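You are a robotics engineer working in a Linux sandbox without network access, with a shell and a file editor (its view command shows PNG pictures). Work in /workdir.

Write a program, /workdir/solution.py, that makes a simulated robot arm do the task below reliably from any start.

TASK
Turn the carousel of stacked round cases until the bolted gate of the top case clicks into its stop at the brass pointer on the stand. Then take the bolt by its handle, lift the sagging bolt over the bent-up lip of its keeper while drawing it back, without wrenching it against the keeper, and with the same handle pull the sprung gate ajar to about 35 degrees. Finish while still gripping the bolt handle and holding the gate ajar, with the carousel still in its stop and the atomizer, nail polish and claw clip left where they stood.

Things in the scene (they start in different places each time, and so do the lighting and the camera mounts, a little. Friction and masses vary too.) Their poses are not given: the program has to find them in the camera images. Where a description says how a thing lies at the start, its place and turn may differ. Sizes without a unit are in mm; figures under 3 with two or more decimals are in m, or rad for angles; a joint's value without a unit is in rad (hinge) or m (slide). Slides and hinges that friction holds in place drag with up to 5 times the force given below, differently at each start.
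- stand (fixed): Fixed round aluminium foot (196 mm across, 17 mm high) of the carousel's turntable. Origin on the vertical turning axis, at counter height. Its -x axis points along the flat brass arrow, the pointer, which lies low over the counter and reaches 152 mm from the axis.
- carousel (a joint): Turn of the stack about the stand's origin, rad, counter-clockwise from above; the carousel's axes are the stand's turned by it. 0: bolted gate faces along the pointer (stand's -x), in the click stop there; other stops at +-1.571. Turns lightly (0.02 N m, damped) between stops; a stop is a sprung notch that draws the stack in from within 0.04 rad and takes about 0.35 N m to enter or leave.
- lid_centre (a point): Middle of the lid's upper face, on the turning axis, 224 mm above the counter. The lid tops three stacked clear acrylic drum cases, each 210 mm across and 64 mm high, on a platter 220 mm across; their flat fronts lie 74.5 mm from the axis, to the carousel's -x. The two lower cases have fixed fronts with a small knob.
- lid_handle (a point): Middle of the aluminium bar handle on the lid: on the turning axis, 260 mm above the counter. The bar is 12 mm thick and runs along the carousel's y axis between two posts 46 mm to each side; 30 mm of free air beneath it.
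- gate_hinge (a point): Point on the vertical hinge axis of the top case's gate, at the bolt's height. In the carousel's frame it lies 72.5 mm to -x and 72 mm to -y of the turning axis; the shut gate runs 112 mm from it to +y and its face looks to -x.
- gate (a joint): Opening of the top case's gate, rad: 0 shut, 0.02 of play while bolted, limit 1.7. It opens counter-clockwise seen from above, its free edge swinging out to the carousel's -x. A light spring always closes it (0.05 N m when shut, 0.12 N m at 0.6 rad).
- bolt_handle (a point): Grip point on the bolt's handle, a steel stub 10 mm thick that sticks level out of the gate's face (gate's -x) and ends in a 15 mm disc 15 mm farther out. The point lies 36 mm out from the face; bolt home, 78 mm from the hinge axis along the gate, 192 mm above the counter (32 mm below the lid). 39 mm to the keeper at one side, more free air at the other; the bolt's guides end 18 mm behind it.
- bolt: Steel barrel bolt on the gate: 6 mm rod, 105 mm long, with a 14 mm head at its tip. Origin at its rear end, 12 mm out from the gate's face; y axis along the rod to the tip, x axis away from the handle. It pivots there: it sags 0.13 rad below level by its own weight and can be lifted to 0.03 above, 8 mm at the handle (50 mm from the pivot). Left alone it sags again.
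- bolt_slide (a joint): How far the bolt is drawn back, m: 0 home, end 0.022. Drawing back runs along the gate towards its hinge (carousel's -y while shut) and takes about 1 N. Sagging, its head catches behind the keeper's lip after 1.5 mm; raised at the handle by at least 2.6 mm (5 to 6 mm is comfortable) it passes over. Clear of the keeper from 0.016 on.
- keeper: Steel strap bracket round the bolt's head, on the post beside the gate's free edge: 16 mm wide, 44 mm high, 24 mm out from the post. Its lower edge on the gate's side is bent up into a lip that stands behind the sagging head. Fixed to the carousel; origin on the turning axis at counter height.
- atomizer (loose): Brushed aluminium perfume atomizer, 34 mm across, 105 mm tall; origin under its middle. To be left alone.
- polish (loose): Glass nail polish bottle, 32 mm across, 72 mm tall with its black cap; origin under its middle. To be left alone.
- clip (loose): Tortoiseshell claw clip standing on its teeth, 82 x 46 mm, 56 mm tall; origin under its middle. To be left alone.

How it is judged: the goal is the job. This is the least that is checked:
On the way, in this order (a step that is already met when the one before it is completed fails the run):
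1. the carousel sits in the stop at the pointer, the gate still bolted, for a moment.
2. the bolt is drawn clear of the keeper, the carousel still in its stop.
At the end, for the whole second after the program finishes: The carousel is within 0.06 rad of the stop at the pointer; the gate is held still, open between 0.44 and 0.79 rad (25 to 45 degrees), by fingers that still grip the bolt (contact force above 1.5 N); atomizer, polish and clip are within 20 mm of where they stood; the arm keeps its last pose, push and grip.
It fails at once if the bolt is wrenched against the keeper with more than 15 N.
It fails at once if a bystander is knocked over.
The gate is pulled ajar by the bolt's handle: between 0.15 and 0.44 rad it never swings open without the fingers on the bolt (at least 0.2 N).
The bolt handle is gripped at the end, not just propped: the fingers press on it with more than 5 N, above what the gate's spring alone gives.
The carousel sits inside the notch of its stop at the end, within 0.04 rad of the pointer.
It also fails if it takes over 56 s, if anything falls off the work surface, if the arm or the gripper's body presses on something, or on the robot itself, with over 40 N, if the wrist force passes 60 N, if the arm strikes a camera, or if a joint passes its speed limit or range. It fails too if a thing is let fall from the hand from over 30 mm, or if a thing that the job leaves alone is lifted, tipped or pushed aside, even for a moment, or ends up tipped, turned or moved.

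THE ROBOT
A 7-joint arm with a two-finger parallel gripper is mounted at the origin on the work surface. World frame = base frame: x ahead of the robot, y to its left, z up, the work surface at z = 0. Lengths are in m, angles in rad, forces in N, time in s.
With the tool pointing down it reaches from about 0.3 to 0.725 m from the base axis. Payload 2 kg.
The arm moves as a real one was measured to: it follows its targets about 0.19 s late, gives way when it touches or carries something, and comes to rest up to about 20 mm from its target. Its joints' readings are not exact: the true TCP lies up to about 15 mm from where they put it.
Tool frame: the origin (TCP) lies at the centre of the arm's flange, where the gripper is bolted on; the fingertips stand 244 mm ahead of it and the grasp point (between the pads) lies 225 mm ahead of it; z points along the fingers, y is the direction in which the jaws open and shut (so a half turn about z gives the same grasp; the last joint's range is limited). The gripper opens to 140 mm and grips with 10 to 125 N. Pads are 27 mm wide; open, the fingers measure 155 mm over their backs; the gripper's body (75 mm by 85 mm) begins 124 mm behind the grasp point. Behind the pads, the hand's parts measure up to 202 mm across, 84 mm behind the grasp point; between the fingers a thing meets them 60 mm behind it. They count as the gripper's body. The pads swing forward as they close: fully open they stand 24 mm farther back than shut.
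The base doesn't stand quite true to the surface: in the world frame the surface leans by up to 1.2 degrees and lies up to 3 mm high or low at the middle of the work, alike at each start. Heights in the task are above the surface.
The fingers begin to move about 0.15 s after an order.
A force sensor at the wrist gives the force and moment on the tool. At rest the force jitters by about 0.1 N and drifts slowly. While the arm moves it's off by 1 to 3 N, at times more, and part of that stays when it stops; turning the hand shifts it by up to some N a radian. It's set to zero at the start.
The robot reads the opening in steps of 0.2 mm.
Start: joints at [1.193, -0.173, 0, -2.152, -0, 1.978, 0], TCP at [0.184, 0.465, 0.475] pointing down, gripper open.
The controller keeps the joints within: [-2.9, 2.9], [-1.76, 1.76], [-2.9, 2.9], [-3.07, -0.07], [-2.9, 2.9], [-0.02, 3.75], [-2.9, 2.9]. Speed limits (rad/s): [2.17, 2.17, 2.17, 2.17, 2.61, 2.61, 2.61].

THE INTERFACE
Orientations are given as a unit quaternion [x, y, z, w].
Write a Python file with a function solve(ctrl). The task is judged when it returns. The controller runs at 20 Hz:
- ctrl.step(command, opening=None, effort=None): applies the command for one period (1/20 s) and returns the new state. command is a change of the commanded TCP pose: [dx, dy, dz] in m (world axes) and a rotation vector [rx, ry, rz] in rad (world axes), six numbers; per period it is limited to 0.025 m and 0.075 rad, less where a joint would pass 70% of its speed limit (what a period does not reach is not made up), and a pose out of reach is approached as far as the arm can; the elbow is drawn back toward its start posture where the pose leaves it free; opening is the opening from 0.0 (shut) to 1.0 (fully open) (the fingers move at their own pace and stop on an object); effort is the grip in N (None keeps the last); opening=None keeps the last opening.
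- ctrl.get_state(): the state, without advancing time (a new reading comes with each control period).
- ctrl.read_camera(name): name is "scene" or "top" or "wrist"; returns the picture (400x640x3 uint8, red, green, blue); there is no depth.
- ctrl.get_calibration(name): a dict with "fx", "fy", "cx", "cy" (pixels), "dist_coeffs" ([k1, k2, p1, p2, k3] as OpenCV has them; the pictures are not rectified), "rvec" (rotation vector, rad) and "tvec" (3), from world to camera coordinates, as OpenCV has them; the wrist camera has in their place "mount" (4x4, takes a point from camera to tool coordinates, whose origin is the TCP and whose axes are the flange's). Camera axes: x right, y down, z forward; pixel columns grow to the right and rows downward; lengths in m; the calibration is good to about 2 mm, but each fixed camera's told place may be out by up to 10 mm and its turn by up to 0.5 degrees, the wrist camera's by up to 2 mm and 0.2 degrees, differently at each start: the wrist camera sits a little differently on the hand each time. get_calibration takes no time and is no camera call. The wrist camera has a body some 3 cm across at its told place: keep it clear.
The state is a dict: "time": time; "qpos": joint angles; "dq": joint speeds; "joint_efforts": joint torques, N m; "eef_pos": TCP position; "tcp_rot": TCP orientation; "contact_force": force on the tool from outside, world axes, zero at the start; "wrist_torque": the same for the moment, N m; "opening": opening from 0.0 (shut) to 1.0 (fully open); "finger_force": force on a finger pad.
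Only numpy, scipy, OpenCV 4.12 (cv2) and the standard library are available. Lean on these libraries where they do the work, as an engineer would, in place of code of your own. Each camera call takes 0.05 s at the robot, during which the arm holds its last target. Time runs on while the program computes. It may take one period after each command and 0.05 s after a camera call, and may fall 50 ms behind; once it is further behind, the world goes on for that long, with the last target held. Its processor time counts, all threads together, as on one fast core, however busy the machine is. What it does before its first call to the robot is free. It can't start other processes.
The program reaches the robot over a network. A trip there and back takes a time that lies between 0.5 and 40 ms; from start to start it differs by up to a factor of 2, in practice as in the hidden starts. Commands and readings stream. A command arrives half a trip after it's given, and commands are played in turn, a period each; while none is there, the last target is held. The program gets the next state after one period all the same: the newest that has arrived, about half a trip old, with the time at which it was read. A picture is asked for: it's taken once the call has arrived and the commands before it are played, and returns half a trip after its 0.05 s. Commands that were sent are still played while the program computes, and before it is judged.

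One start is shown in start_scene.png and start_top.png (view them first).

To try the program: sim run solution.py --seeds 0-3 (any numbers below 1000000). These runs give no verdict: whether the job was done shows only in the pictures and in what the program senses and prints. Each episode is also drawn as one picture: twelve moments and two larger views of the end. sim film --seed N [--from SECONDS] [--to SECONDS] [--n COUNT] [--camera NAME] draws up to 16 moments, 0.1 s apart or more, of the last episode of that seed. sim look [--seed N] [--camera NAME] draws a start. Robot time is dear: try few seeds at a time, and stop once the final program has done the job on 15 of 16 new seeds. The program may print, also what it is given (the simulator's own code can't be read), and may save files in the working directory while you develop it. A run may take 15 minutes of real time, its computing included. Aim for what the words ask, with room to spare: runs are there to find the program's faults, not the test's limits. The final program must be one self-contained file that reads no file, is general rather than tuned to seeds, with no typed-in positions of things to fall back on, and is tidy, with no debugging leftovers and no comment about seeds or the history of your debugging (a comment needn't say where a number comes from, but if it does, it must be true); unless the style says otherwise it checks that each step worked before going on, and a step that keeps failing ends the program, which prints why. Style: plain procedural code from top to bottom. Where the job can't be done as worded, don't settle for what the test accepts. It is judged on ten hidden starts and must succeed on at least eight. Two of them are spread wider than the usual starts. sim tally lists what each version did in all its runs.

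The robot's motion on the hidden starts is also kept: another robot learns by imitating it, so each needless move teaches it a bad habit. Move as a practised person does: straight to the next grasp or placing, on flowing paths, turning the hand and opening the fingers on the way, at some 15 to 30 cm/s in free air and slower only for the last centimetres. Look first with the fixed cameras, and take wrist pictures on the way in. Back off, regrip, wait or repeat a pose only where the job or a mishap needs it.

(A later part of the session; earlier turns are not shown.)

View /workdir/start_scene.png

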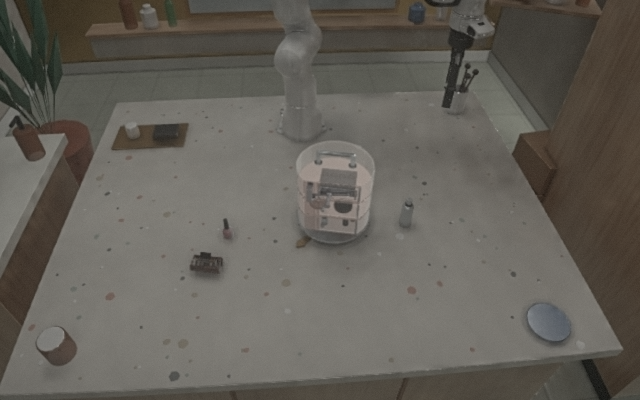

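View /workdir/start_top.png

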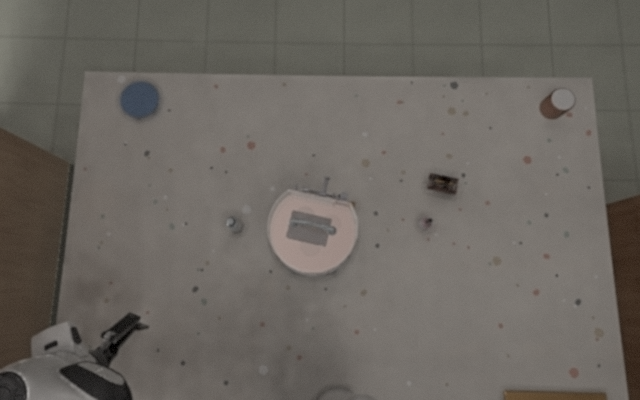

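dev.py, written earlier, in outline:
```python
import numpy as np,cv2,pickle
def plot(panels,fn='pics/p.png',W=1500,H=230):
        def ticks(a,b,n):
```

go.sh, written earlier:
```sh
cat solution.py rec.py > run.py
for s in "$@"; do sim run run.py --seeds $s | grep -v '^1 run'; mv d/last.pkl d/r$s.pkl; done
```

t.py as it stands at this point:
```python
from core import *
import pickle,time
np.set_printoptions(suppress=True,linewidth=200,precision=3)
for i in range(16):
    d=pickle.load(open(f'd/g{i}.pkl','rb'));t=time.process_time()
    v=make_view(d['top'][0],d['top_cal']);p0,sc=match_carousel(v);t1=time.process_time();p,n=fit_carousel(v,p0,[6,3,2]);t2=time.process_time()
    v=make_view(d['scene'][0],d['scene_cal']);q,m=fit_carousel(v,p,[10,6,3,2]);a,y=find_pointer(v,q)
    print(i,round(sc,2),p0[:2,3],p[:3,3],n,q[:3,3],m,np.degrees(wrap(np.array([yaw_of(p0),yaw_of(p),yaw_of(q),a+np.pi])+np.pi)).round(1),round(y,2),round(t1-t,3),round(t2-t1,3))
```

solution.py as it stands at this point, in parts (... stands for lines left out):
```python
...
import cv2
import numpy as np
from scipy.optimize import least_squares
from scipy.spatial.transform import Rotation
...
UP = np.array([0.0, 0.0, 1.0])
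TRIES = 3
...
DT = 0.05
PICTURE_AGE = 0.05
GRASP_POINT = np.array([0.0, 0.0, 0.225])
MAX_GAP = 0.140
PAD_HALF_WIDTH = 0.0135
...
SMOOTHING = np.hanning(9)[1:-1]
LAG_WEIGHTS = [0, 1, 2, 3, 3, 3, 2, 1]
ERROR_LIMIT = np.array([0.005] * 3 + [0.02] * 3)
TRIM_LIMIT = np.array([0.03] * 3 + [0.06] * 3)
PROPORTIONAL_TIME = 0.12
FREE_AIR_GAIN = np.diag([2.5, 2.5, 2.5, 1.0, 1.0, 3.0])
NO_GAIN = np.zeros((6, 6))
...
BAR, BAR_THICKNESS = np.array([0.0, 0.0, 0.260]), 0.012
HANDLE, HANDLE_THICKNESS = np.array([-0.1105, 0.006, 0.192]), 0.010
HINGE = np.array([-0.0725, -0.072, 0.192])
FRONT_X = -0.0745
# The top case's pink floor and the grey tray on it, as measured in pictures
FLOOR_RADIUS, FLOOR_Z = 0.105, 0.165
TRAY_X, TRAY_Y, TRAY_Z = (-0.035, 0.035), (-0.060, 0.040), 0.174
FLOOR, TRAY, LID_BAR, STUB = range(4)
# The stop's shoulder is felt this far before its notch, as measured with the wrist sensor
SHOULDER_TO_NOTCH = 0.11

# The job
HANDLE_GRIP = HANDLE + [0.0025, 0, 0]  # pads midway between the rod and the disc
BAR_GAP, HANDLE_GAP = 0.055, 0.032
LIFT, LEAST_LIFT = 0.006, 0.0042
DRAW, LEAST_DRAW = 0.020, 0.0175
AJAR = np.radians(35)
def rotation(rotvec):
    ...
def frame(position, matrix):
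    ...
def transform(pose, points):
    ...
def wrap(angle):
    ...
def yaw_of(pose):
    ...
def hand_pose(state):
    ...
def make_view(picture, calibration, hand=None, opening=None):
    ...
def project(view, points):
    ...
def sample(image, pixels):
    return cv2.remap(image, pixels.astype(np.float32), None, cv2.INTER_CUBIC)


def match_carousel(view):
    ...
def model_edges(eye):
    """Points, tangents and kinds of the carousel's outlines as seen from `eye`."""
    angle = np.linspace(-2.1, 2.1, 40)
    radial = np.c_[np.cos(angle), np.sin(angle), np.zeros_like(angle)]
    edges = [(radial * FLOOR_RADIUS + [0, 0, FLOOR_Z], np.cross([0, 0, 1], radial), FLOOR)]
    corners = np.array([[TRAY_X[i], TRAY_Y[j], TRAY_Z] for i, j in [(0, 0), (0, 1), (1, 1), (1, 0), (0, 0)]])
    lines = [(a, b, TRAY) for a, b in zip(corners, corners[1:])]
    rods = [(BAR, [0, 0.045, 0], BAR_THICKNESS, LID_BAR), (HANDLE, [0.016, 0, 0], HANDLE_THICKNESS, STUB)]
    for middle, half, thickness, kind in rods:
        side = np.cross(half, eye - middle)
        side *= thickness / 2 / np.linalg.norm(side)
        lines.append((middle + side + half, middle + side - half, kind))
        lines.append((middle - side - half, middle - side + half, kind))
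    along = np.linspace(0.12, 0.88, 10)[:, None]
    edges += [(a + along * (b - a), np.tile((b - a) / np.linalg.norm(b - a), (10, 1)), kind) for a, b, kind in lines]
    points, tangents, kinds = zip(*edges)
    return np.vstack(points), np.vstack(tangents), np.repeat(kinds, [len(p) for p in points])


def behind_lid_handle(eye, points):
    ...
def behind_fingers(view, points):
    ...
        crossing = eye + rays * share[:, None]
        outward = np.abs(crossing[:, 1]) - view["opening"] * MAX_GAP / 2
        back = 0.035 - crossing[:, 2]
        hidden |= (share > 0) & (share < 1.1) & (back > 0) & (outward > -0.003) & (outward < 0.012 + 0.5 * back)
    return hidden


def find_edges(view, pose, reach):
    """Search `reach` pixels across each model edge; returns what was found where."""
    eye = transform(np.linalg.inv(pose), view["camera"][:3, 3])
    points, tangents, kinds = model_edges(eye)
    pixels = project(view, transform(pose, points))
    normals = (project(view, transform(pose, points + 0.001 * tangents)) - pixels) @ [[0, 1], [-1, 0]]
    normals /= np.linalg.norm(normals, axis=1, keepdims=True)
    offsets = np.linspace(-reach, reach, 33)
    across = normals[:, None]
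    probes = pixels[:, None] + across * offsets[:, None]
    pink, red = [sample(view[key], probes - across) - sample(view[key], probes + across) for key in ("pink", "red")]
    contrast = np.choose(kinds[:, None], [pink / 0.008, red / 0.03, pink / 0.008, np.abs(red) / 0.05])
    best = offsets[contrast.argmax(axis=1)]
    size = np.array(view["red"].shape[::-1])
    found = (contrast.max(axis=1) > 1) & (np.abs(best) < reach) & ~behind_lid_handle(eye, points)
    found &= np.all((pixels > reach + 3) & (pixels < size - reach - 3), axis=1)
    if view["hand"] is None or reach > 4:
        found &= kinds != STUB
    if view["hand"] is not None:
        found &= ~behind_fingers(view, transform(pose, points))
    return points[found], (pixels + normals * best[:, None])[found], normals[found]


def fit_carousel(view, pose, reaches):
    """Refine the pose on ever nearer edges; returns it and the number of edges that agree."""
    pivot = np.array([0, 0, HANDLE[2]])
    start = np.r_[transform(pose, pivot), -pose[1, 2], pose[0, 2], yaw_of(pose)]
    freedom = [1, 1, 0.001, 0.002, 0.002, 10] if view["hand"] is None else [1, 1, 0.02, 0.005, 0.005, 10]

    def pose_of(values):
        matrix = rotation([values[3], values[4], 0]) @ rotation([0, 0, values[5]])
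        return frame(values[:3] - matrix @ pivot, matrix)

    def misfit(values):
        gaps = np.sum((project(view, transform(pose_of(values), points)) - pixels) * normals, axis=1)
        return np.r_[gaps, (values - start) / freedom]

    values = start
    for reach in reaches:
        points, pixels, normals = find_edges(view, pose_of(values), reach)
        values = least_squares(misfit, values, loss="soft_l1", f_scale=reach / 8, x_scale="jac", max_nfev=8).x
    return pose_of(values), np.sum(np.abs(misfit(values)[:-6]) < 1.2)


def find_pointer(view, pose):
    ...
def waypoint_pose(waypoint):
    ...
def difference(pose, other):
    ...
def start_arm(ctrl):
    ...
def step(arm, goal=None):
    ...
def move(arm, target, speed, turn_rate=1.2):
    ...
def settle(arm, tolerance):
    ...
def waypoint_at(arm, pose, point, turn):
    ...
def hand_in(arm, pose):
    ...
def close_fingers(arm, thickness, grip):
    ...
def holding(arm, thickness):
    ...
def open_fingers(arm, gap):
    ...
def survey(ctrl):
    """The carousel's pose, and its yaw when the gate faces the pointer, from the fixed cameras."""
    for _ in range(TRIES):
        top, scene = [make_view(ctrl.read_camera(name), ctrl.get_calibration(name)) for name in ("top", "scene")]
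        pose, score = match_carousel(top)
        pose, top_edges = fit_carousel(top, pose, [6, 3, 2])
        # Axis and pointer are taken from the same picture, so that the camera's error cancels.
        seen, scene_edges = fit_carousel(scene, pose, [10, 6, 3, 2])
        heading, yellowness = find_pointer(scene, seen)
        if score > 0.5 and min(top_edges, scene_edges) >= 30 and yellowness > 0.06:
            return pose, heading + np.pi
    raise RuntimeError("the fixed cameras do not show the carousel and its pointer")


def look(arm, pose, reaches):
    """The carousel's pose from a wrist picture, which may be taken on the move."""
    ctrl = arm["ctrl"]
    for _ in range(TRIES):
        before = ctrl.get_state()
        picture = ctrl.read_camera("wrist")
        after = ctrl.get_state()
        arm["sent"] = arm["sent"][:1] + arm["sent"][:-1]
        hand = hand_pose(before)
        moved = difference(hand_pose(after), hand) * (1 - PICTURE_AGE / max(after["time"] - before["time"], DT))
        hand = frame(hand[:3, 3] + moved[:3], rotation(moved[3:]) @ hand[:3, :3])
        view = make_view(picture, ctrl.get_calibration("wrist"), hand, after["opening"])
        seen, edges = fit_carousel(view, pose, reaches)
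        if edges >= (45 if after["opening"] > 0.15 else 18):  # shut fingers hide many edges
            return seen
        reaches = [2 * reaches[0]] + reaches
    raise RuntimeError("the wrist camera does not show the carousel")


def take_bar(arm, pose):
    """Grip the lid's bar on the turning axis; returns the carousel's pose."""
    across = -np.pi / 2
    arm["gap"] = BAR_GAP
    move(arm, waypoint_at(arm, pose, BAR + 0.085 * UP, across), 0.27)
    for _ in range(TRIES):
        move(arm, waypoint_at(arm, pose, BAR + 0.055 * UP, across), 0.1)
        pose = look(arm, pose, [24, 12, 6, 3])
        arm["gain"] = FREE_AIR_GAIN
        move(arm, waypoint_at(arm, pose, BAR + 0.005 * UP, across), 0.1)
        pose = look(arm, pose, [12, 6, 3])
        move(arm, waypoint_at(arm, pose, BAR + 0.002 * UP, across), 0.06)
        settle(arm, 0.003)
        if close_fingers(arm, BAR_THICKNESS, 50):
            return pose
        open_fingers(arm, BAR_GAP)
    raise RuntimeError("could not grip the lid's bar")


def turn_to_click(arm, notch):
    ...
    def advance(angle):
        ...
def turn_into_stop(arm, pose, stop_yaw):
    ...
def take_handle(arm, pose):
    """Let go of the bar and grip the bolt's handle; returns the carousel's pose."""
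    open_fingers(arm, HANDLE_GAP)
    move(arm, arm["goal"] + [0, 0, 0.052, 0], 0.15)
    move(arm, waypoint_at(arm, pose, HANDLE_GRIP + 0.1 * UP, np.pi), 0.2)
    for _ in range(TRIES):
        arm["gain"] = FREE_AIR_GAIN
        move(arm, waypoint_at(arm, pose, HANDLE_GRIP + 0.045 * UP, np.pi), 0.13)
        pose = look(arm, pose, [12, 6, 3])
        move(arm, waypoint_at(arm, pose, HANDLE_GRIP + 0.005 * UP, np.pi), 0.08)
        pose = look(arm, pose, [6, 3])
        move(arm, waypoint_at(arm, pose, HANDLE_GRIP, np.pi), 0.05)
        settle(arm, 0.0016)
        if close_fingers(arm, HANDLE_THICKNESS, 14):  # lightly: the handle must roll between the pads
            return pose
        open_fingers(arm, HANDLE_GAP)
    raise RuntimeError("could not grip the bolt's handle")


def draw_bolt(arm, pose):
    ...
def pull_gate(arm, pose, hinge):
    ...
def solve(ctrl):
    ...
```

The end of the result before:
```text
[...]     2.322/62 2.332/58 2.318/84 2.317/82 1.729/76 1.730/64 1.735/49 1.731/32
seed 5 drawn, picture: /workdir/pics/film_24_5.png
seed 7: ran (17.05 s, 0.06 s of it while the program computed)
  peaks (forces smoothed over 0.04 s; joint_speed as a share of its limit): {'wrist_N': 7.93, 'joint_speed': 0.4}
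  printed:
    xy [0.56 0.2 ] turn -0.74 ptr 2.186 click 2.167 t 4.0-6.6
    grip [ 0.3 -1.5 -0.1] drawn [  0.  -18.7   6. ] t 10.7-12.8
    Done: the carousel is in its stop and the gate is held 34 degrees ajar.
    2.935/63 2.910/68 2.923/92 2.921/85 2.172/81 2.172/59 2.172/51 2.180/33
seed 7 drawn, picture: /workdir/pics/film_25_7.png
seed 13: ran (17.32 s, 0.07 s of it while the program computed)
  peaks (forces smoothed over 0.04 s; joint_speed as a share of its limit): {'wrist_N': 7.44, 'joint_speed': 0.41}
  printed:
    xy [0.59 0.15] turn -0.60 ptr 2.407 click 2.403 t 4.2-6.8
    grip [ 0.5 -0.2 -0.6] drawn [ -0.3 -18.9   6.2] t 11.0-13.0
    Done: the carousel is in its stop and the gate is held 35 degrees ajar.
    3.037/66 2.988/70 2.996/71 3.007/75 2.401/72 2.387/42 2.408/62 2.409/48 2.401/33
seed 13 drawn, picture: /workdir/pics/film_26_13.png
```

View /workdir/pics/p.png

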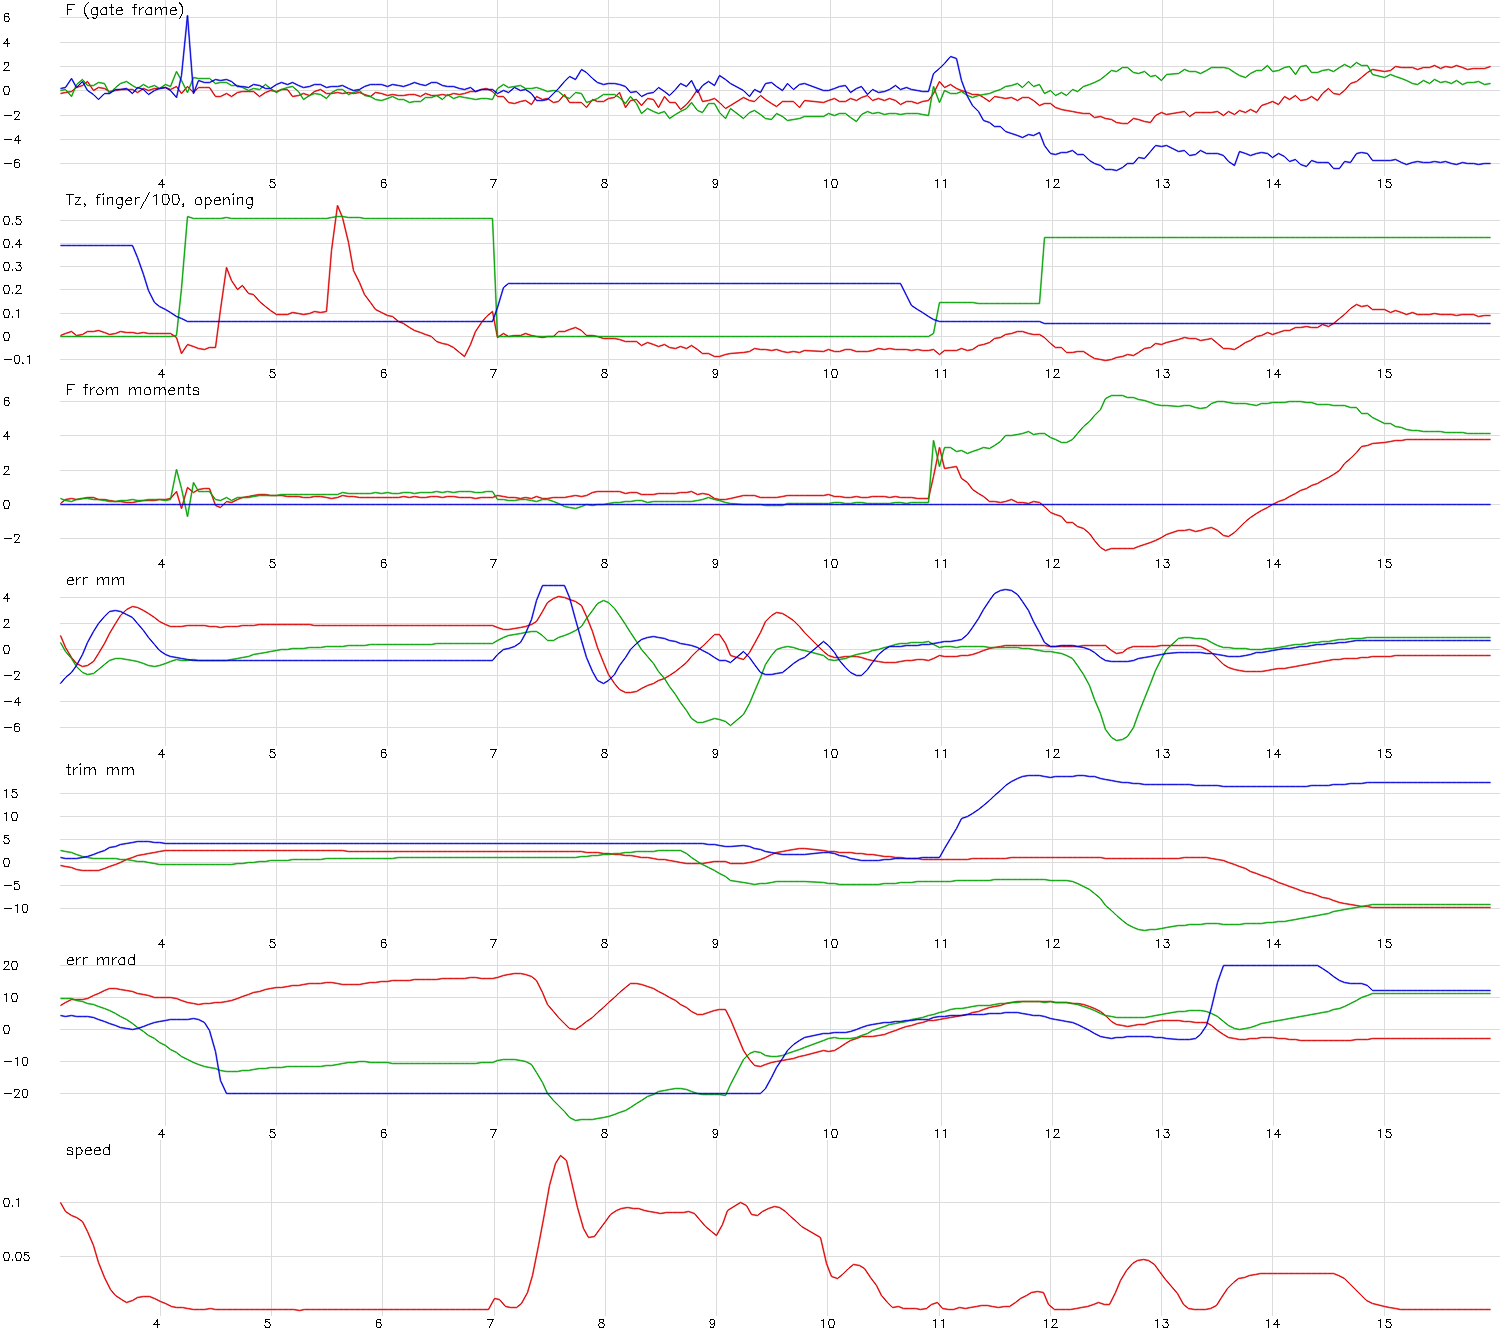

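```bash
cd /workdir; cat > off.py <<'E'
from dev import *
import sys,solution as c
from solution import *
rng=np.random.default_rng(0);IM=[]
for s in sys.argv[1:]:
    d=pickle.load(open(f'd/r{s}.pkl','rb'));v=make_view(d['pics'][0][1],d['cal']['top']);p=fit_carousel(v,match_carousel(v)[0],[6,3,2])[0]
    W=[x for x in d['pics'] if x[0]=='wrist'][:-1];fin=yaw_of(hand_pose(W[-2][3]))-np.pi;turned=False
    for j,(n,im,b,a) in enumerate(W):
        h=hand_pose(b);m=difference(hand_pose(a),h)*(1-.05/(a['time']-b['time']));h=frame(h[:3,3]+m[:3],rotation(m[3:])@h[:3,:3])
        v=make_view(im,d['cal'][n],h,a['opening'])
        if a['opening']<.3 and not turned:p=p@frame([0,0,0],rotation(UP*wrap(fin-yaw_of(p))));turned=True
        R=[24,12,6,3] if j==0 else [12,6,3]
        p,n=fit_carousel(v,p,R);E=[];N=[]
        T=HANDLE if turned else BAR
        for k in range(12):
            q=p@frame(rng.normal(size=3)*(.008 if j==0 else .002),rotation(UP*rng.normal()*.015));q,nn=fit_carousel(v,q,R);N.append(nn);E.append(np.r_[transform(q,T)-transform(p,T),wrap(yaw_of(q)-yaw_of(p))])
        print(s,j,n,min(N),transform(p,T),p[:2,2].round(3),round(yaw_of(p),3),(np.abs(E).max(0)*1e3).round(1))
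        if j in(0,3,len(W)-2):
            o=draw(c,v,im,p)
            for x in find_edges(v,p,6)[1]:cv2.circle(o,tuple(np.round(x*2+.5).astype(int).tolist()),2,(255,0,0),1)
            IM.append(o[:640,260:900])
cv2.imwrite('pics/z.png',np.vstack([np.hstack(IM[i:i+3]) for i in range(0,min(6,len(IM)),3)]))
E
OPENBLAS_NUM_THREADS=1 python3 off.py 13 0 5 7
```

View /workdir/pics/z.png

```text
13 0 71 68 [0.5853 0.152  0.2686] [-0.012  0.009] 2.996 [ 0.   1.4  0.9 13. ]
13 1 75 71 [0.5846 0.1535 0.2692] [-0.021  0.021] 3.007 [0.2 0.3 0.3 6.4]
13 2 71 68 [0.6646 0.0761 0.2006] [-0.009  0.02 ] 2.4 [0.1 0.1 0.2 0.8]
13 3 64 60 [0.6642 0.0778 0.2023] [-0.022  0.029] 2.406 [0.1 0.2 0.6 3.4]
13 4 63 61 [0.6641 0.0779 0.204 ] [-0.033  0.03 ] 2.409 [0.1 0.4 1.7 3.1]
13 5 47 42 [0.6637 0.0781 0.2037] [-0.033  0.026] 2.406 [ 1.   1.5  7.  11. ]
13 6 33 32 [0.6631 0.0775 0.2027] [-0.031  0.025] 2.399 [0.3 0.3 0.6 4.7]
0 0 89 64 [0.594  0.053  0.2711] [-0.012  0.016] 2.792 [11.1  1.8  0.7 13.8]
0 1 83 82 [0.5929 0.0546 0.2714] [-0.02   0.025] 2.789 [0.1 0.3 0.2 0.8]
0 2 90 88 [ 0.6033 -0.0587  0.2013] [-0.012  0.017] 1.706 [0.  0.1 0.1 1. ]
0 3 65 62 [ 0.6032 -0.0571  0.2016] [-0.009  0.015] 1.707 [0.1 0.3 1.1 2.1]
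0 4 31 27 [ 0.6038 -0.0573  0.1978] [-0.008 -0.037] 1.711 [0.9 1.3 6.  8.2]
0 5 31 31 [ 0.6037 -0.0571  0.2007] [-0.007  0.008] 1.707 [0.4 0.1 0.6 3.4]
5 0 84 83 [ 0.6172 -0.0308  0.2697] [-0.011  0.031] 2.318 [0.2 0.1 0.5 0.7]
5 1 82 82 [ 0.6174 -0.0306  0.2695] [-0.013  0.037] 2.317 [0.1 0.1 0.2 0.4]
5 2 76 74 [ 0.6316 -0.1394  0.201 ] [-0.012  0.022] 1.729 [0.1 0.1 0.2 1.5]
5 3 63 62 [ 0.6315 -0.1376  0.2023] [-0.011  0.029] 1.729 [0.2 1.3 6.1 4.5]
5 4 47 40 [ 0.6321 -0.1364  0.2039] [-0.018  0.038] 1.735 [0.7 0.1 0.3 5.9]
5 5 33 31 [ 0.6304 -0.1375  0.2027] [-0.017  0.037] 1.728 [1.2 0.1 0.7 8.9]
7 0 92 90 [0.5514 0.2012 0.2691] [-0.018  0.003] 2.923 [0.1 0.2 0.3 1.1]
7 1 85 85 [0.5503 0.2023 0.2696] [-0.025  0.01 ] 2.921 [0.1 0.2 0.3 0.7]
7 2 81 82 [0.6084 0.1076 0.2015] [-0.019  0.013] 2.173 [0.  0.  0.2 1.3]
7 3 69 68 [0.6077 0.1094 0.2024] [-0.028  0.022] 2.177 [0.  0.1 0.3 0.6]
7 4 51 48 [0.6074 0.11   0.2024] [-0.026  0.02 ] 2.174 [0.1 0.1 0.1 1.4]
7 5 32 31 [0.6078 0.1089 0.2007] [-0.026  0.022] 2.171 [0.2 0.1 0.4 1.8]
```

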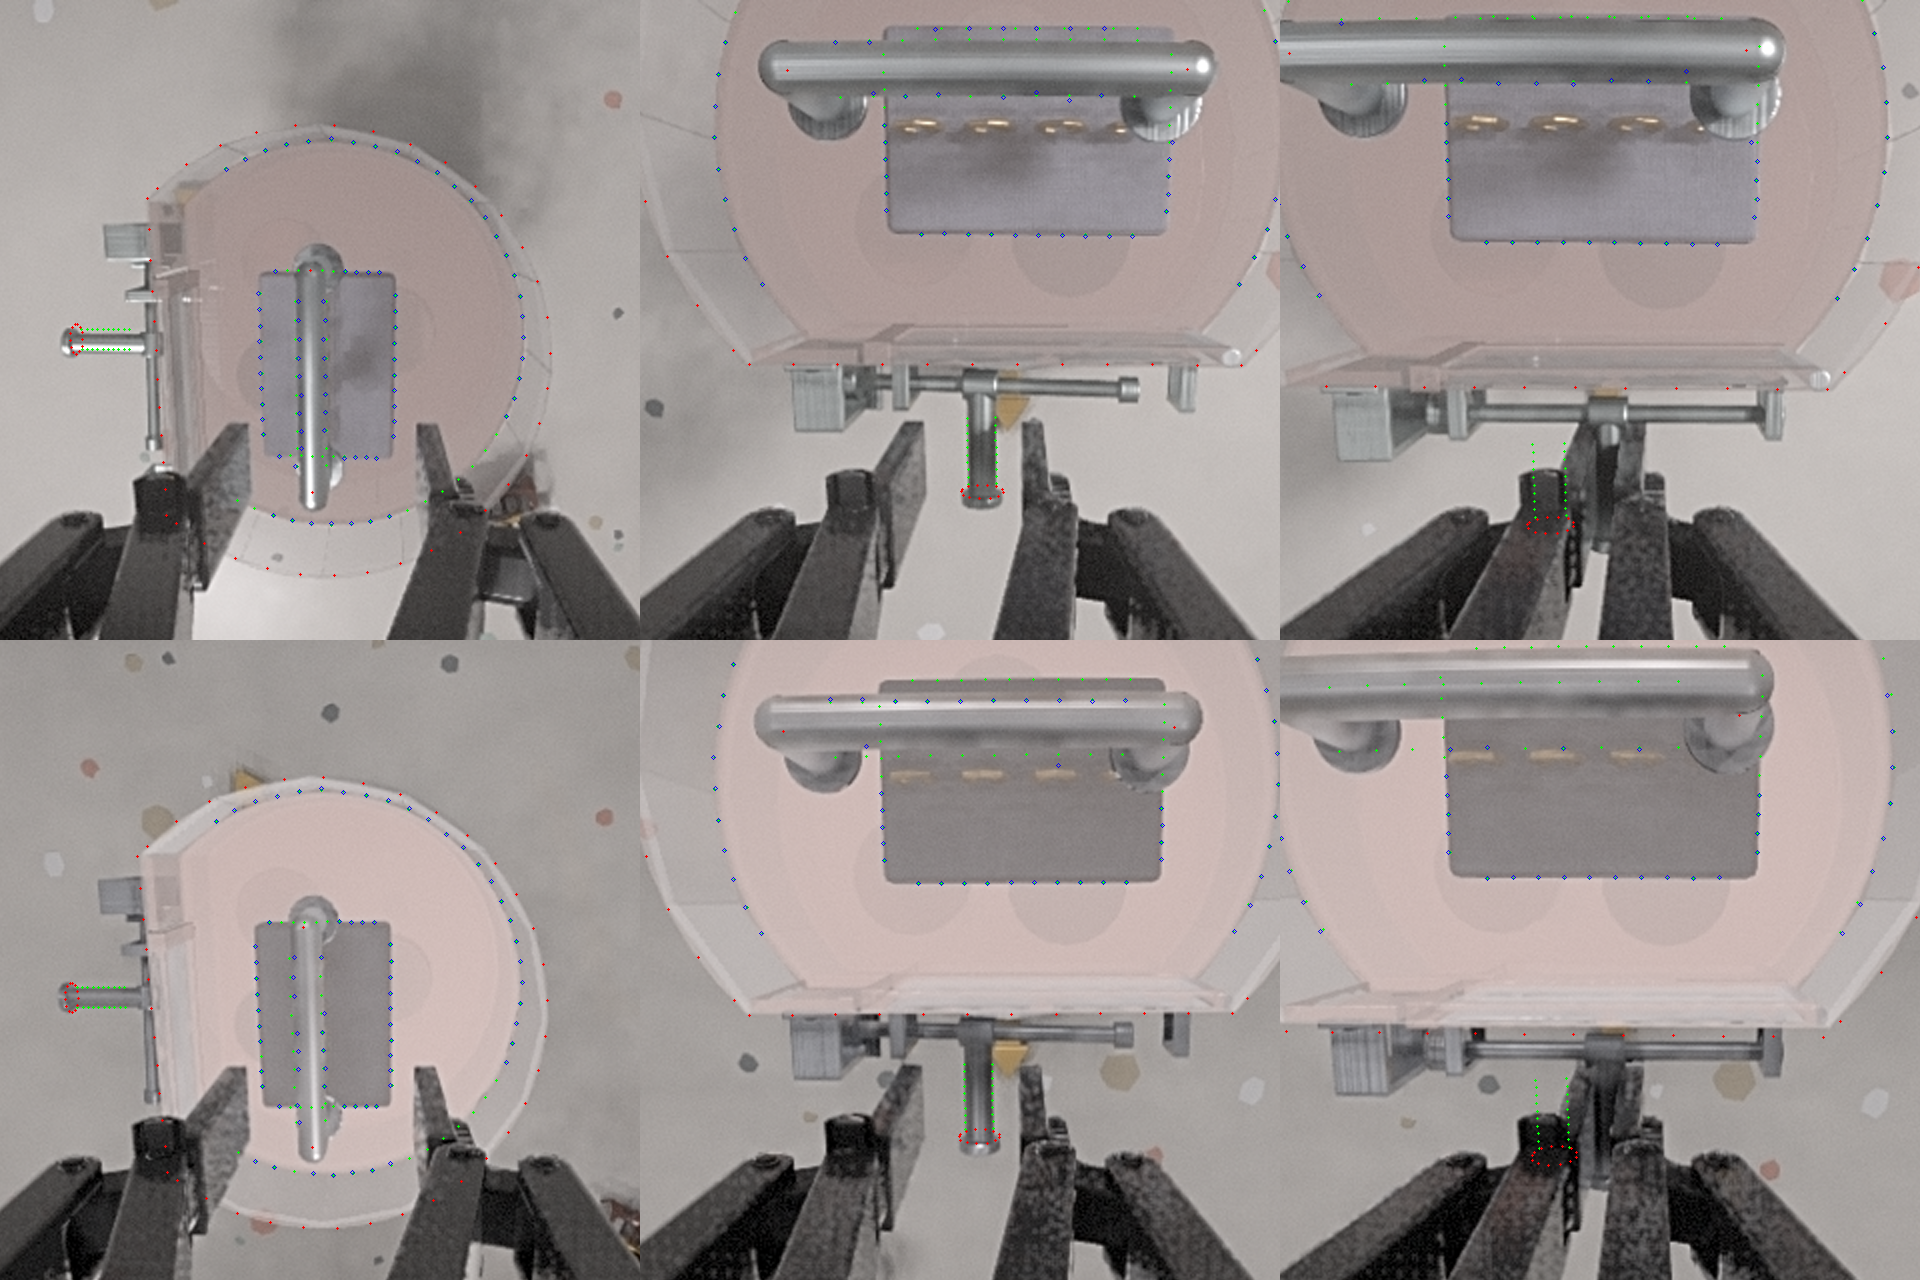

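```bash
cd /workdir; python3 - <<'E'
s=open('solution.py').read()
def rp(a,b):
    global s
    assert a in s,a
    s=s.replace(a,b)
rp("FLOOR, TRAY, LID_BAR, STUB = range(4)","FLOOR, TRAY, LID_BAR = range(3)")
i=s.index("    rods = [");j=s.index("    along = np")
s=s[:i]+'''    half = np.array([0, 0.045, 0])
    side = np.cross(half, eye - BAR)
    side *= BAR_THICKNESS / 2 / np.linalg.norm(side)
    lines += [(BAR + side + half, BAR + side - half, LID_BAR), (BAR - side - half, BAR - side + half, LID_BAR)]
'''+s[j:]
rp("[pink / 0.008, red / 0.03, pink / 0.008, np.abs(red) / 0.05])","X")
rp("np.choose(kinds[:, None], X","np.where((kinds == TRAY)[:, None], pink / 0.012 + red / 0.05, pink / 0.008)")
rp('''    if view["hand"] is None or reach > 4:
        found &= kinds != STUB
''','''    if not with_bar:
        found &= kinds != LID_BAR
''')
rp("def find_edges(view, pose, reach):","def find_edges(view, pose, reach, with_bar):")
rp("find_edges(view, pose_of(values), reach)","find_edges(view, pose_of(values), reach, find_lean and reach < 10)")
rp('''def fit_carousel(view, pose, reaches):
    """Refine the pose on ever nearer edges; returns it and the number of edges that agree."""''','''def fit_carousel(view, pose, reaches, find_lean=False):
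    """Refine the pose on ever nearer edges; returns it and the number of edge points that agree.

    The lean shows only in the bar's parallax, and is left as it is unless `find_lean` is set.
    """''')
rp('''    freedom = [1, 1, 0.001, 0.002, 0.002, 10] if view["hand"] is None else [1, 1, 0.02, 0.005, 0.005, 10]
''','''    lean = 0.01 if find_lean else 0.0002
    freedom = [1, 1, 0.001 if view["hand"] is None else 0.02, lean, lean, 10]
''')
rp("def look(arm, pose, reaches):","def look(arm, pose, reaches, find_lean=False):")
rp("seen, edges = fit_carousel(view, pose, reaches)","seen, edges = fit_carousel(view, pose, reaches, find_lean)")
rp('''if edges >= (45 if after["opening"] > 0.15 else 18):  # shut fingers hide many edges''','''if edges >= (25 if arm["gap"] else 18):  # less of the stack is in view once the handle is held''')
rp("look(arm, pose, [24, 12, 6, 3])","look(arm, pose, [32, 16, 8, 3], find_lean=True)")
rp('''across), 0.1)
        pose = look(arm, pose, [12, 6, 3])''','''across), 0.1)
        pose = look(arm, pose, [12, 6, 3], find_lean=True)''')
rp("look(arm, pose, [6, 3])","look(arm, pose, [12, 6, 3])")
rp("scene_edges) >= 30","scene_edges) >= 25")
rp("[10, 6, 3, 2]","[14, 8, 4, 2]")
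open('solution.py','w').write(s)
s=open('off.py').read()
s=s.replace("v,p,R)","v,p,R,not turned)").replace("v,q,R)","v,q,R,not turned)").replace("v,p,6)","v,p,6,not turned)").replace("[24,12,6,3]","[32,16,8,3]").replace(".008 if",".012 if")
open('off.py','w').write(s)
E
export OPENBLAS_NUM_THREADS=1; python3 off.py 13 0 5 7 3 6
cat > t.py <<'E'
from solution import *
import pickle
np.set_printoptions(suppress=True,linewidth=200,precision=3);rng=np.random.default_rng(0)
for i in range(16):
  d=pickle.load(open(f'd/g{i}.pkl','rb'));O=[]
  for k in range(9):
    v=make_view(d['top'][k%3],d['top_cal']);p0,sc=match_carousel(v);p,n=fit_carousel(v,p0,[6,3,2]);p[:2,3]+=rng.uniform(-.012,.012,2)
    v=make_view(d['scene'][k%3],d['scene_cal']);q,m=fit_carousel(v,p,[14,8,4,2]);a,y=find_pointer(v,q)
    O.append([sc,n,m,y,wrap(yaw_of(p)+np.pi),wrap(yaw_of(q)+np.pi),a])
  print(i,np.min(O,0),np.ptp(O,0)[4:])
E
python3 t.py
```

```text
13 0 66 29 [0.5853 0.1533 0.2687] [-0.012  0.019] 2.999 [  4.1   5.4   0.6 557.1]
13 1 63 64 [0.5853 0.154  0.2691] [-0.015  0.025] 2.997 [0.3 0.2 0.2 2.7]
13 2 51 51 [0.6643 0.0762 0.2015] [-0.015  0.025] 2.399 [0.1 0.1 0.1 1.6]
13 3 38 37 [0.6637 0.0772 0.2014] [-0.015  0.025] 2.397 [0.2 0.1 0.1 1.8]
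13 4 38 38 [0.6644 0.0777 0.202 ] [-0.015  0.025] 2.406 [0.1 0.1 0.2 1.5]
13 5 36 36 [0.6638 0.0781 0.2024] [-0.015  0.025] 2.4 [0.1 0.1 0.3 0.7]
13 6 31 31 [0.6636 0.0778 0.2023] [-0.015  0.025] 2.401 [0.1 0.1 0.4 1.8]
0 0 69 68 [0.5936 0.0525 0.2707] [-0.016  0.012] 2.784 [0.5 0.4 0.2 5.2]
0 1 64 63 [0.593 0.054 0.271] [-0.018  0.019] 2.778 [0.2 0.5 0.2 1. ]
0 2 54 54 [ 0.6028 -0.0587  0.2013] [-0.018  0.019] 1.705 [0.1 0.  0.2 1.1]
0 3 39 39 [ 0.6031 -0.057   0.2021] [-0.018  0.019] 1.712 [0.2 0.1 0.1 1.5]
0 4 33 33 [ 0.6036 -0.0562  0.2029] [-0.018  0.019] 1.712 [0.1 0.  0.1 0.9]
0 5 30 30 [ 0.6033 -0.0568  0.2014] [-0.018  0.019] 1.707 [0.3 0.  0.2 2.3]
5 0 64 36 [ 0.6171 -0.0305  0.27  ] [-0.011  0.035] 2.313 [ 8.  13.3  4.9 31.7]
5 1 62 62 [ 0.6176 -0.0302  0.2696] [-0.011  0.04 ] 2.316 [0.1 0.2 0.5 2.4]
5 2 52 52 [ 0.631  -0.1387  0.203 ] [-0.011  0.04 ] 1.723 [0.1 0.  0.2 1.2]
5 3 39 39 [ 0.6313 -0.1373  0.2034] [-0.011  0.04 ] 1.726 [0.1 0.  0.1 1.5]
5 4 35 35 [ 0.6317 -0.1363  0.2037] [-0.011  0.04 ] 1.727 [0.1 0.  0.1 0.9]
5 5 30 30 [ 0.6304 -0.1374  0.2033] [-0.011  0.04 ] 1.726 [0.2 0.  0.2 2.7]
7 0 68 66 [0.5516 0.201  0.2691] [-0.016  0.003] 2.908 [0.  0.2 0.3 1. ]
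7 1 66 65 [0.5502 0.2021 0.2694] [-0.025  0.009] 2.915 [0.2 0.3 0.3 1. ]
7 2 52 51 [0.6079 0.1072 0.2013] [-0.025  0.009] 2.171 [0.1 0.1 0.1 1. ]
7 3 37 36 [0.6076 0.109  0.201 ] [-0.025  0.009] 2.176 [0.2 0.1 0.3 1.7]
7 4 36 34 [0.6074 0.1098 0.2016] [-0.025  0.009] 2.175 [0.1 0.1 0.1 1.5]
7 5 28 28 [0.6077 0.1086 0.1992] [-0.025  0.009] 2.172 [0.1 0.1 0.3 1.1]
3 0 69 68 [0.4704 0.1164 0.2693] [-0.016  0.002] 3.01 [0.1 0.3 0.3 0.7]
3 1 69 68 [0.4702 0.1171 0.2685] [-0.024  0.011] 3.009 [0.1 0.3 0.3 2. ]
3 2 50 50 [0.547  0.038  0.2023] [-0.024  0.011] 2.399 [0.1 0.1 0.2 0.9]
3 3 38 38 [0.5471 0.0398 0.2022] [-0.024  0.011] 2.408 [0.1 0.1 0.2 0.7]
3 4 35 33 [0.5467 0.0405 0.2021] [-0.024  0.011] 2.407 [0.1 0.  0.2 1.2]
3 5 34 33 [0.5469 0.0408 0.2028] [-0.024  0.011] 2.406 [0.1 0.1 0.1 1.1]
3 6 30 30 [0.547  0.0396 0.2007] [-0.024  0.011] 2.401 [0.1 0.1 0.2 1.5]
6 0 70 19 [0.6128 0.0426 0.2709] [-0.029  0.023] 2.874 [  3.9  37.4   1.1 709.7]
6 1 66 65 [0.6122 0.0437 0.2708] [-0.032  0.028] 2.875 [0.2 0.2 0.2 2.3]
6 2 52 52 [ 0.6206 -0.0675  0.2025] [-0.032  0.028] 1.684 [0.1 0.  0.1 0.8]
6 3 39 39 [ 0.6213 -0.0659  0.2032] [-0.032  0.028] 1.695 [0.1 0.1 0.1 1.1]
6 4 33 31 [ 0.6206 -0.0652  0.2039] [-0.032  0.028] 1.691 [0.1 0.  0.2 0.9]
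6 5 35 36 [ 0.6211 -0.0651  0.2043] [-0.032  0.028] 1.691 [0.1 0.  0.1 1. ]
6 6 26 25 [ 0.6203 -0.0658  0.202 ] [-0.032  0.028] 1.687 [0.2 0.1 0.1 1.1]
0 [ 0.885 46.    47.     0.158 -0.349 -0.353 -1.433] [0.008 0.009 0.005]
1 [ 0.903 60.    49.     0.172 -0.377 -0.381 -1.144] [0.009 0.019 0.005]
2 [ 0.899 59.    52.     0.177 -0.12  -0.144 -1.081] [0.003 0.014 0.009]
3 [ 0.921 52.    52.     0.16  -0.125 -0.123 -0.73 ] [0.018 0.012 0.004]
4 [ 0.906 54.    49.     0.151 -0.387 -0.388 -1.314] [0.01  0.008 0.005]
5 [ 0.888 56.    50.     0.185 -0.83  -0.834 -1.445] [0.011 0.012 0.014]
6 [ 0.896 54.    57.     0.151 -0.256 -0.26  -1.474] [0.005 0.02  0.009]
7 [ 0.746 45.    48.     0.169 -0.223 -0.225 -0.961] [0.018 0.005 0.003]
8 [ 0.892 49.    52.     0.125  0.274  0.264 -0.858] [0.005 0.007 0.007]
9 [ 0.934 64.    51.     0.169  0.174  0.176 -0.849] [0.006 0.03  0.008]
10 [ 0.903 51.    56.     0.135 -0.495 -0.494 -1.401] [0.013 0.009 0.017]
11 [ 0.924 57.    37.     0.174 -0.724 -0.736 -1.418] [0.015 0.037 0.033]
12 [ 0.907 43.    53.     0.166 -0.351 -0.349 -1.172] [0.015 0.019 0.011]
13 [ 0.883 51.    31.     0.096 -0.132 -0.165 -0.795] [0.014 0.021 0.052]
14 [ 0.902 58.    53.     0.137 -0.156 -0.155 -1.123] [0.007 0.021 0.011]
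15 [ 0.858 59.    57.     0.16  -0.587 -0.635 -1.56 ] [0.011 0.031 0.008]
```

```bash
cd /workdir; python3 - <<'E'
s=open('solution.py').read()
def rp(a,b):
    global s
    assert a in s,a
    s=s.replace(a,b)
i=s.index("def find_edges");j=s.index("def fit_carousel")
s=s[:i]+'''def visible_edges(view, pose, with_bar):
    """The model's edge points that are in plain view, with their pixels, image normals and kinds."""
    eye = transform(np.linalg.inv(pose), view["camera"][:3, 3])
    points, tangents, kinds = model_edges(eye)
    pixels = project(view, transform(pose, points))
    normals = (project(view, transform(pose, points + 0.001 * tangents)) - pixels) @ [[0, 1], [-1, 0]]
    normals /= np.linalg.norm(normals, axis=1, keepdims=True)
    visible = np.all((pixels > 8) & (pixels < np.array(view["red"].shape[::-1]) - 8), axis=1)
    visible &= ~behind_lid_handle(eye, points) & ((kinds != LID_BAR) | with_bar)
    if view["hand"] is not None:
        visible &= ~behind_fingers(view, transform(pose, points))
    if not visible.any():
        raise RuntimeError("the carousel is out of view")
    return points[visible], pixels[visible], normals[visible], kinds[visible]


def shift_onto_outline(view, pose, reach):
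    """Slide the pose sideways, by up to `reach` pixels, to where its whole outline fits best."""
    _, pixels, normals, _ = visible_edges(view, pose, False)
    smooth = cv2.GaussianBlur(view["pink"], (0, 0), reach / 20)
    slopes = [cv2.Sobel(smooth, -1, *order, scale=1 / 8) for order in [(1, 0), (0, 1)]]
    votes = np.zeros((2 * reach + 1, 2 * reach + 1))
    for pixel, normal in zip(pixels, normals):
        right, down = [cv2.getRectSubPix(slope, votes.shape, tuple(pixel)) for slope in slopes]
        votes -= np.clip(normal[0] * right + normal[1] * down, -0.01, 0.01)
    shift = np.array(cv2.minMaxLoc(votes)[3]) - reach
    origin, *moved = project(view, transform(pose, FLOOR_Z * UP) + [[0, 0, 0], [0.01, 0, 0], [0, 0.01, 0]])
    x, y = 0.01 * np.linalg.solve((moved - origin).T, shift)
    return frame([x, y, 0], np.eye(3)) @ pose


def find_edges(view, pose, reach, with_bar):
    """Search `reach` pixels across each model edge; returns the points found, their pixels and normals."""
    points, pixels, normals, kinds = visible_edges(view, pose, with_bar)
    offsets = np.linspace(-reach, reach, 33)
    across = normals[:, None]
    probes = pixels[:, None] + across * offsets[:, None]
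    pink, red = [sample(view[key], probes - across) - sample(view[key], probes + across) for key in ("pink", "red")]
    contrast = np.where((kinds == TRAY)[:, None], pink / 0.012 + red / 0.05, pink / 0.008)
    best = offsets[contrast.argmax(axis=1)]
    found = (contrast.max(axis=1) > 1) & (np.abs(best) < reach)
    return points[found], (pixels + normals * best[:, None])[found], normals[found]


'''+s[j:]
rp("None, cv2.INTER_CUBIC)","None, cv2.INTER_CUBIC, borderMode=cv2.BORDER_REPLICATE)")
rp("def fit_carousel(view, pose, reaches, find_lean","def fit_carousel(view, pose, find_lean")
rp('''    pivot = np.array([0, 0, HANDLE[2]])
''','''    from_afar = view["hand"] is None
    pose = shift_onto_outline(view, pose, 18 if from_afar else 40)
    pivot = HANDLE[2] * UP
''')
rp('0.001 if view["hand"] is None else','0.001 if from_afar else')
rp("for reach in reaches:","for reach in (4, 3, 2) if from_afar else (8, 5, 3):")
rp("find_lean and reach < 10","find_lean")
for a in ["[6, 3, 2]","[14, 8, 4, 2]","[32, 16, 8, 3]","[12, 6, 3]"]:rp(", "+a,"")
rp("        reaches = [2 * reaches[0]] + reaches\n","")
rp(", reaches","")
rp('''if edges >= (25 if arm["gap"] else 18):  # less of the stack is in view once the handle is held''','''if edges >= (40 if find_lean else 18):  # only part of the stack is in view from the bolt's handle''')
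open('solution.py','w').write(s)
E
sed -i 's/,R,not/,not/g' off.py; sed -i 's/,\[6,3,2\]//;s/,\[14,8,4,2\]//' t.py
export OPENBLAS_NUM_THREADS=1; python3 off.py 13 0 5 7 3 6; python3 t.py;  sh go.sh 1 4 8 9 11 12
```

```text
0 [ 0.885 48.    48.     0.159 -0.352 -0.354 -1.433] [0.013 0.009 0.004]
1 [ 0.903 57.    49.     0.173 -0.382 -0.376 -1.143] [0.012 0.01  0.005]
2 [ 0.899 58.    31.     0.074 -0.119 -0.142 -1.263] [0.001 0.057 0.19 ]
3 [ 0.921 52.    52.     0.16  -0.123 -0.115 -0.729] [0.007 0.006 0.003]
4 [ 0.906 53.    47.     0.15  -0.39  -0.389 -1.315] [0.008 0.012 0.006]
5 [ 0.888 55.    49.     0.184 -0.833 -0.843 -1.44 ] [0.019 0.012 0.016]
6 [ 0.896 52.    57.     0.151 -0.255 -0.257 -1.473] [0.004 0.018 0.006]
7 [ 0.746 45.    26.     0.031 -0.22  -0.287 -1.174] [0.013 0.18  0.105]
8 [ 0.892 50.    54.     0.126  0.268  0.263 -0.858] [0.009 0.006 0.006]
9 [ 0.934 61.    50.     0.171  0.172  0.174 -0.846] [0.013 0.034 0.006]
10 [ 0.903 50.    57.     0.136 -0.489 -0.498 -1.4  ] [0.008 0.011 0.014]
11 [ 0.924 55.    36.     0.176 -0.722 -0.729 -1.414] [0.008 0.023 0.034]
12 [ 0.907 44.    51.     0.168 -0.348 -0.338 -1.168] [0.009 0.012 0.006]
13 [ 0.883 51.    53.     0.174 -0.13  -0.152 -0.749] [0.007 0.014 0.005]
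14 [ 0.902 57.    34.     0.069 -0.155 -0.153 -1.293] [0.004 0.079 0.181]
15 [ 0.858 58.    58.     0.16  -0.586 -0.641 -1.557] [0.011 0.013 0.005]
seed 1: ran (17.57 s, 0.07 s of it while the program computed)
  peaks (forces smoothed over 0.04 s; joint_speed as a share of its limit): {'wrist_N': 8.31, 'joint_speed': 0.4}
  printed:
    xy [0.56 0.05] turn -0.75 ptr 2.000 click 1.997 t 4.3-7.1
    grip [ 0.8 -2.8  1.1] drawn [  0.  -18.9   6. ] t 11.2-13.3
    Done: the carousel is in its stop and the gate is held 34 degrees ajar.
    2.759/60 2.760/50 2.747/64 2.749/62 1.998/51 2.001/38 2.000/35 1.999/31
seed 1 drawn, picture: /workdir/pics/film_27_1.png
seed 4: ran (17.77 s, 0.06 s of it while the program computed)
  peaks (forces smoothed over 0.04 s; joint_speed as a share of its limit): {'wrist_N': 8.36, 'joint_speed': 0.39}
  printed:
    xy [0.5  0.05] turn -0.92 ptr 1.829 click 1.806 t 4.2-7.2
    grip [-0.2 -1.2 -0.1] drawn [ -1.1 -18.7   5.9] t 11.2-13.5
    Done: the carousel is in its stop and the gate is held 35 degrees ajar.
    2.762/52 2.758/48 2.752/63 2.746/56 1.812/52 1.819/38 1.817/35 1.813/30
seed 4 drawn, picture: /workdir/pics/film_28_4.png
seed 8: ran (17.6 s, 0.06 s of it while the program computed)
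  peaks (forces smoothed over 0.04 s; joint_speed as a share of its limit): {'wrist_N': 8.56, 'joint_speed': 0.4}
  printed:
    xy [0.51 0.14] turn -1.12 ptr 2.285 click 2.285 t 4.0-7.1
    grip [ 0.3 -2.1  0.1] drawn [ -0.1 -19.    5.8] t 11.2-13.3
    Done: the carousel is in its stop and the gate is held 34 degrees ajar.
    -2.867/54 -2.877/61 -2.878/70 -2.883/68 2.285/52 2.290/37 2.293/34 2.289/29
seed 8 drawn, picture: /workdir/pics/film_29_8.png
seed 9: ran (17.82 s, 0.07 s of it while the program computed)
  peaks (forces smoothed over 0.04 s; joint_speed as a share of its limit): {'wrist_N': 7.96, 'joint_speed': 0.41}
  printed:
    xy [ 0.48 -0.01] turn -1.00 ptr 2.302 click 2.289 t 4.3-7.3
    grip [ 0.1 -1.4 -0.1] drawn [ -0.8 -19.2   6. ] t 11.4-13.5
    Done: the carousel is in its stop and the gate is held 34 degrees ajar.
    -2.964/66 -2.956/54 -2.986/72 -2.981/62 2.288/52 2.295/37 2.295/33 2.290/30
seed 9 drawn, picture: /workdir/pics/film_30_9.png
seed 11: ran (17.46 s, 0.07 s of it while the program computed)
  peaks (forces smoothed over 0.04 s; joint_speed as a share of its limit): {'wrist_N': 7.69, 'joint_speed': 0.4}
  printed:
    xy [0.51 0.02] turn -0.65 ptr 1.762 click 1.763 t 4.3-7.0
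    grip [-0.4 -0.1 -0.2] drawn [ -0.4 -18.9   6. ] t 11.0-13.2
    Done: the carousel is in its stop and the gate is held 34 degrees ajar.
    2.426/59 2.425/37 2.393/55 2.407/56 1.763/51 1.769/45 1.772/32 1.772/29
seed 11 drawn, picture: /workdir/pics/film_31_11.png
seed 12: ran (17.51 s, 0.07 s of it while the program computed)
  peaks (forces smoothed over 0.04 s; joint_speed as a share of its limit): {'wrist_N': 7.13, 'joint_speed': 0.41}
  printed:
    xy [ 0.62 -0.01] turn -0.80 ptr 1.981 click 2.009 t 4.7-7.2
    grip [ 1.1 -1.6 -0. ] drawn [  0.1 -18.6   6.4] t 11.2-13.2
    Done: the carousel is in its stop and the gate is held 34 degrees ajar.
    2.787/53 2.794/59 2.781/70 2.782/64 2.011/52 2.014/39 2.011/35 2.010/31
seed 12 drawn, picture: /workdir/pics/film_32_12.png
Traceback (most recent call last):
  File "/workdir/off.py", line 6, in <module>
    d=pickle.load(open(f'd/r{s}.pkl','rb'));v=make_view(d['pics'][0][1],d['cal']['top']);p=fit_carousel(v,match_carousel(v)[0],[6,3,2])[0]
                                                                                           ~~~~~~~~~~~~^^^^^^^^^^^^^^^^^^^^^^^^^^^^^^^^
  File "/workdir/solution.py", line 234, in fit_carousel
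    points, pixels, normals = find_edges(view, pose_of(values), reach, find_lean)
                              ~~~~~~~~~~^^^^^^^^^^^^^^^^^^^^^^^^^^^^^^^^^^^^^^^^^
  File "/workdir/solution.py", line 201, in find_edges
    points, pixels, normals, kinds = visible_edges(view, pose, with_bar)
                                     ~~~~~~~~~~~~~^^^^^^^^^^^^^^^^^^^^^^
  File "/workdir/solution.py", line 176, in visible_edges
    visible &= ~behind_lid_handle(eye, points) & ((kinds != LID_BAR) | with_bar)
                                                  ~~~~~~~~~~~~~~~~~~~^~~~~~~~~~
ValueError: operands could not be broadcast together with shapes (100,) (3,)
```

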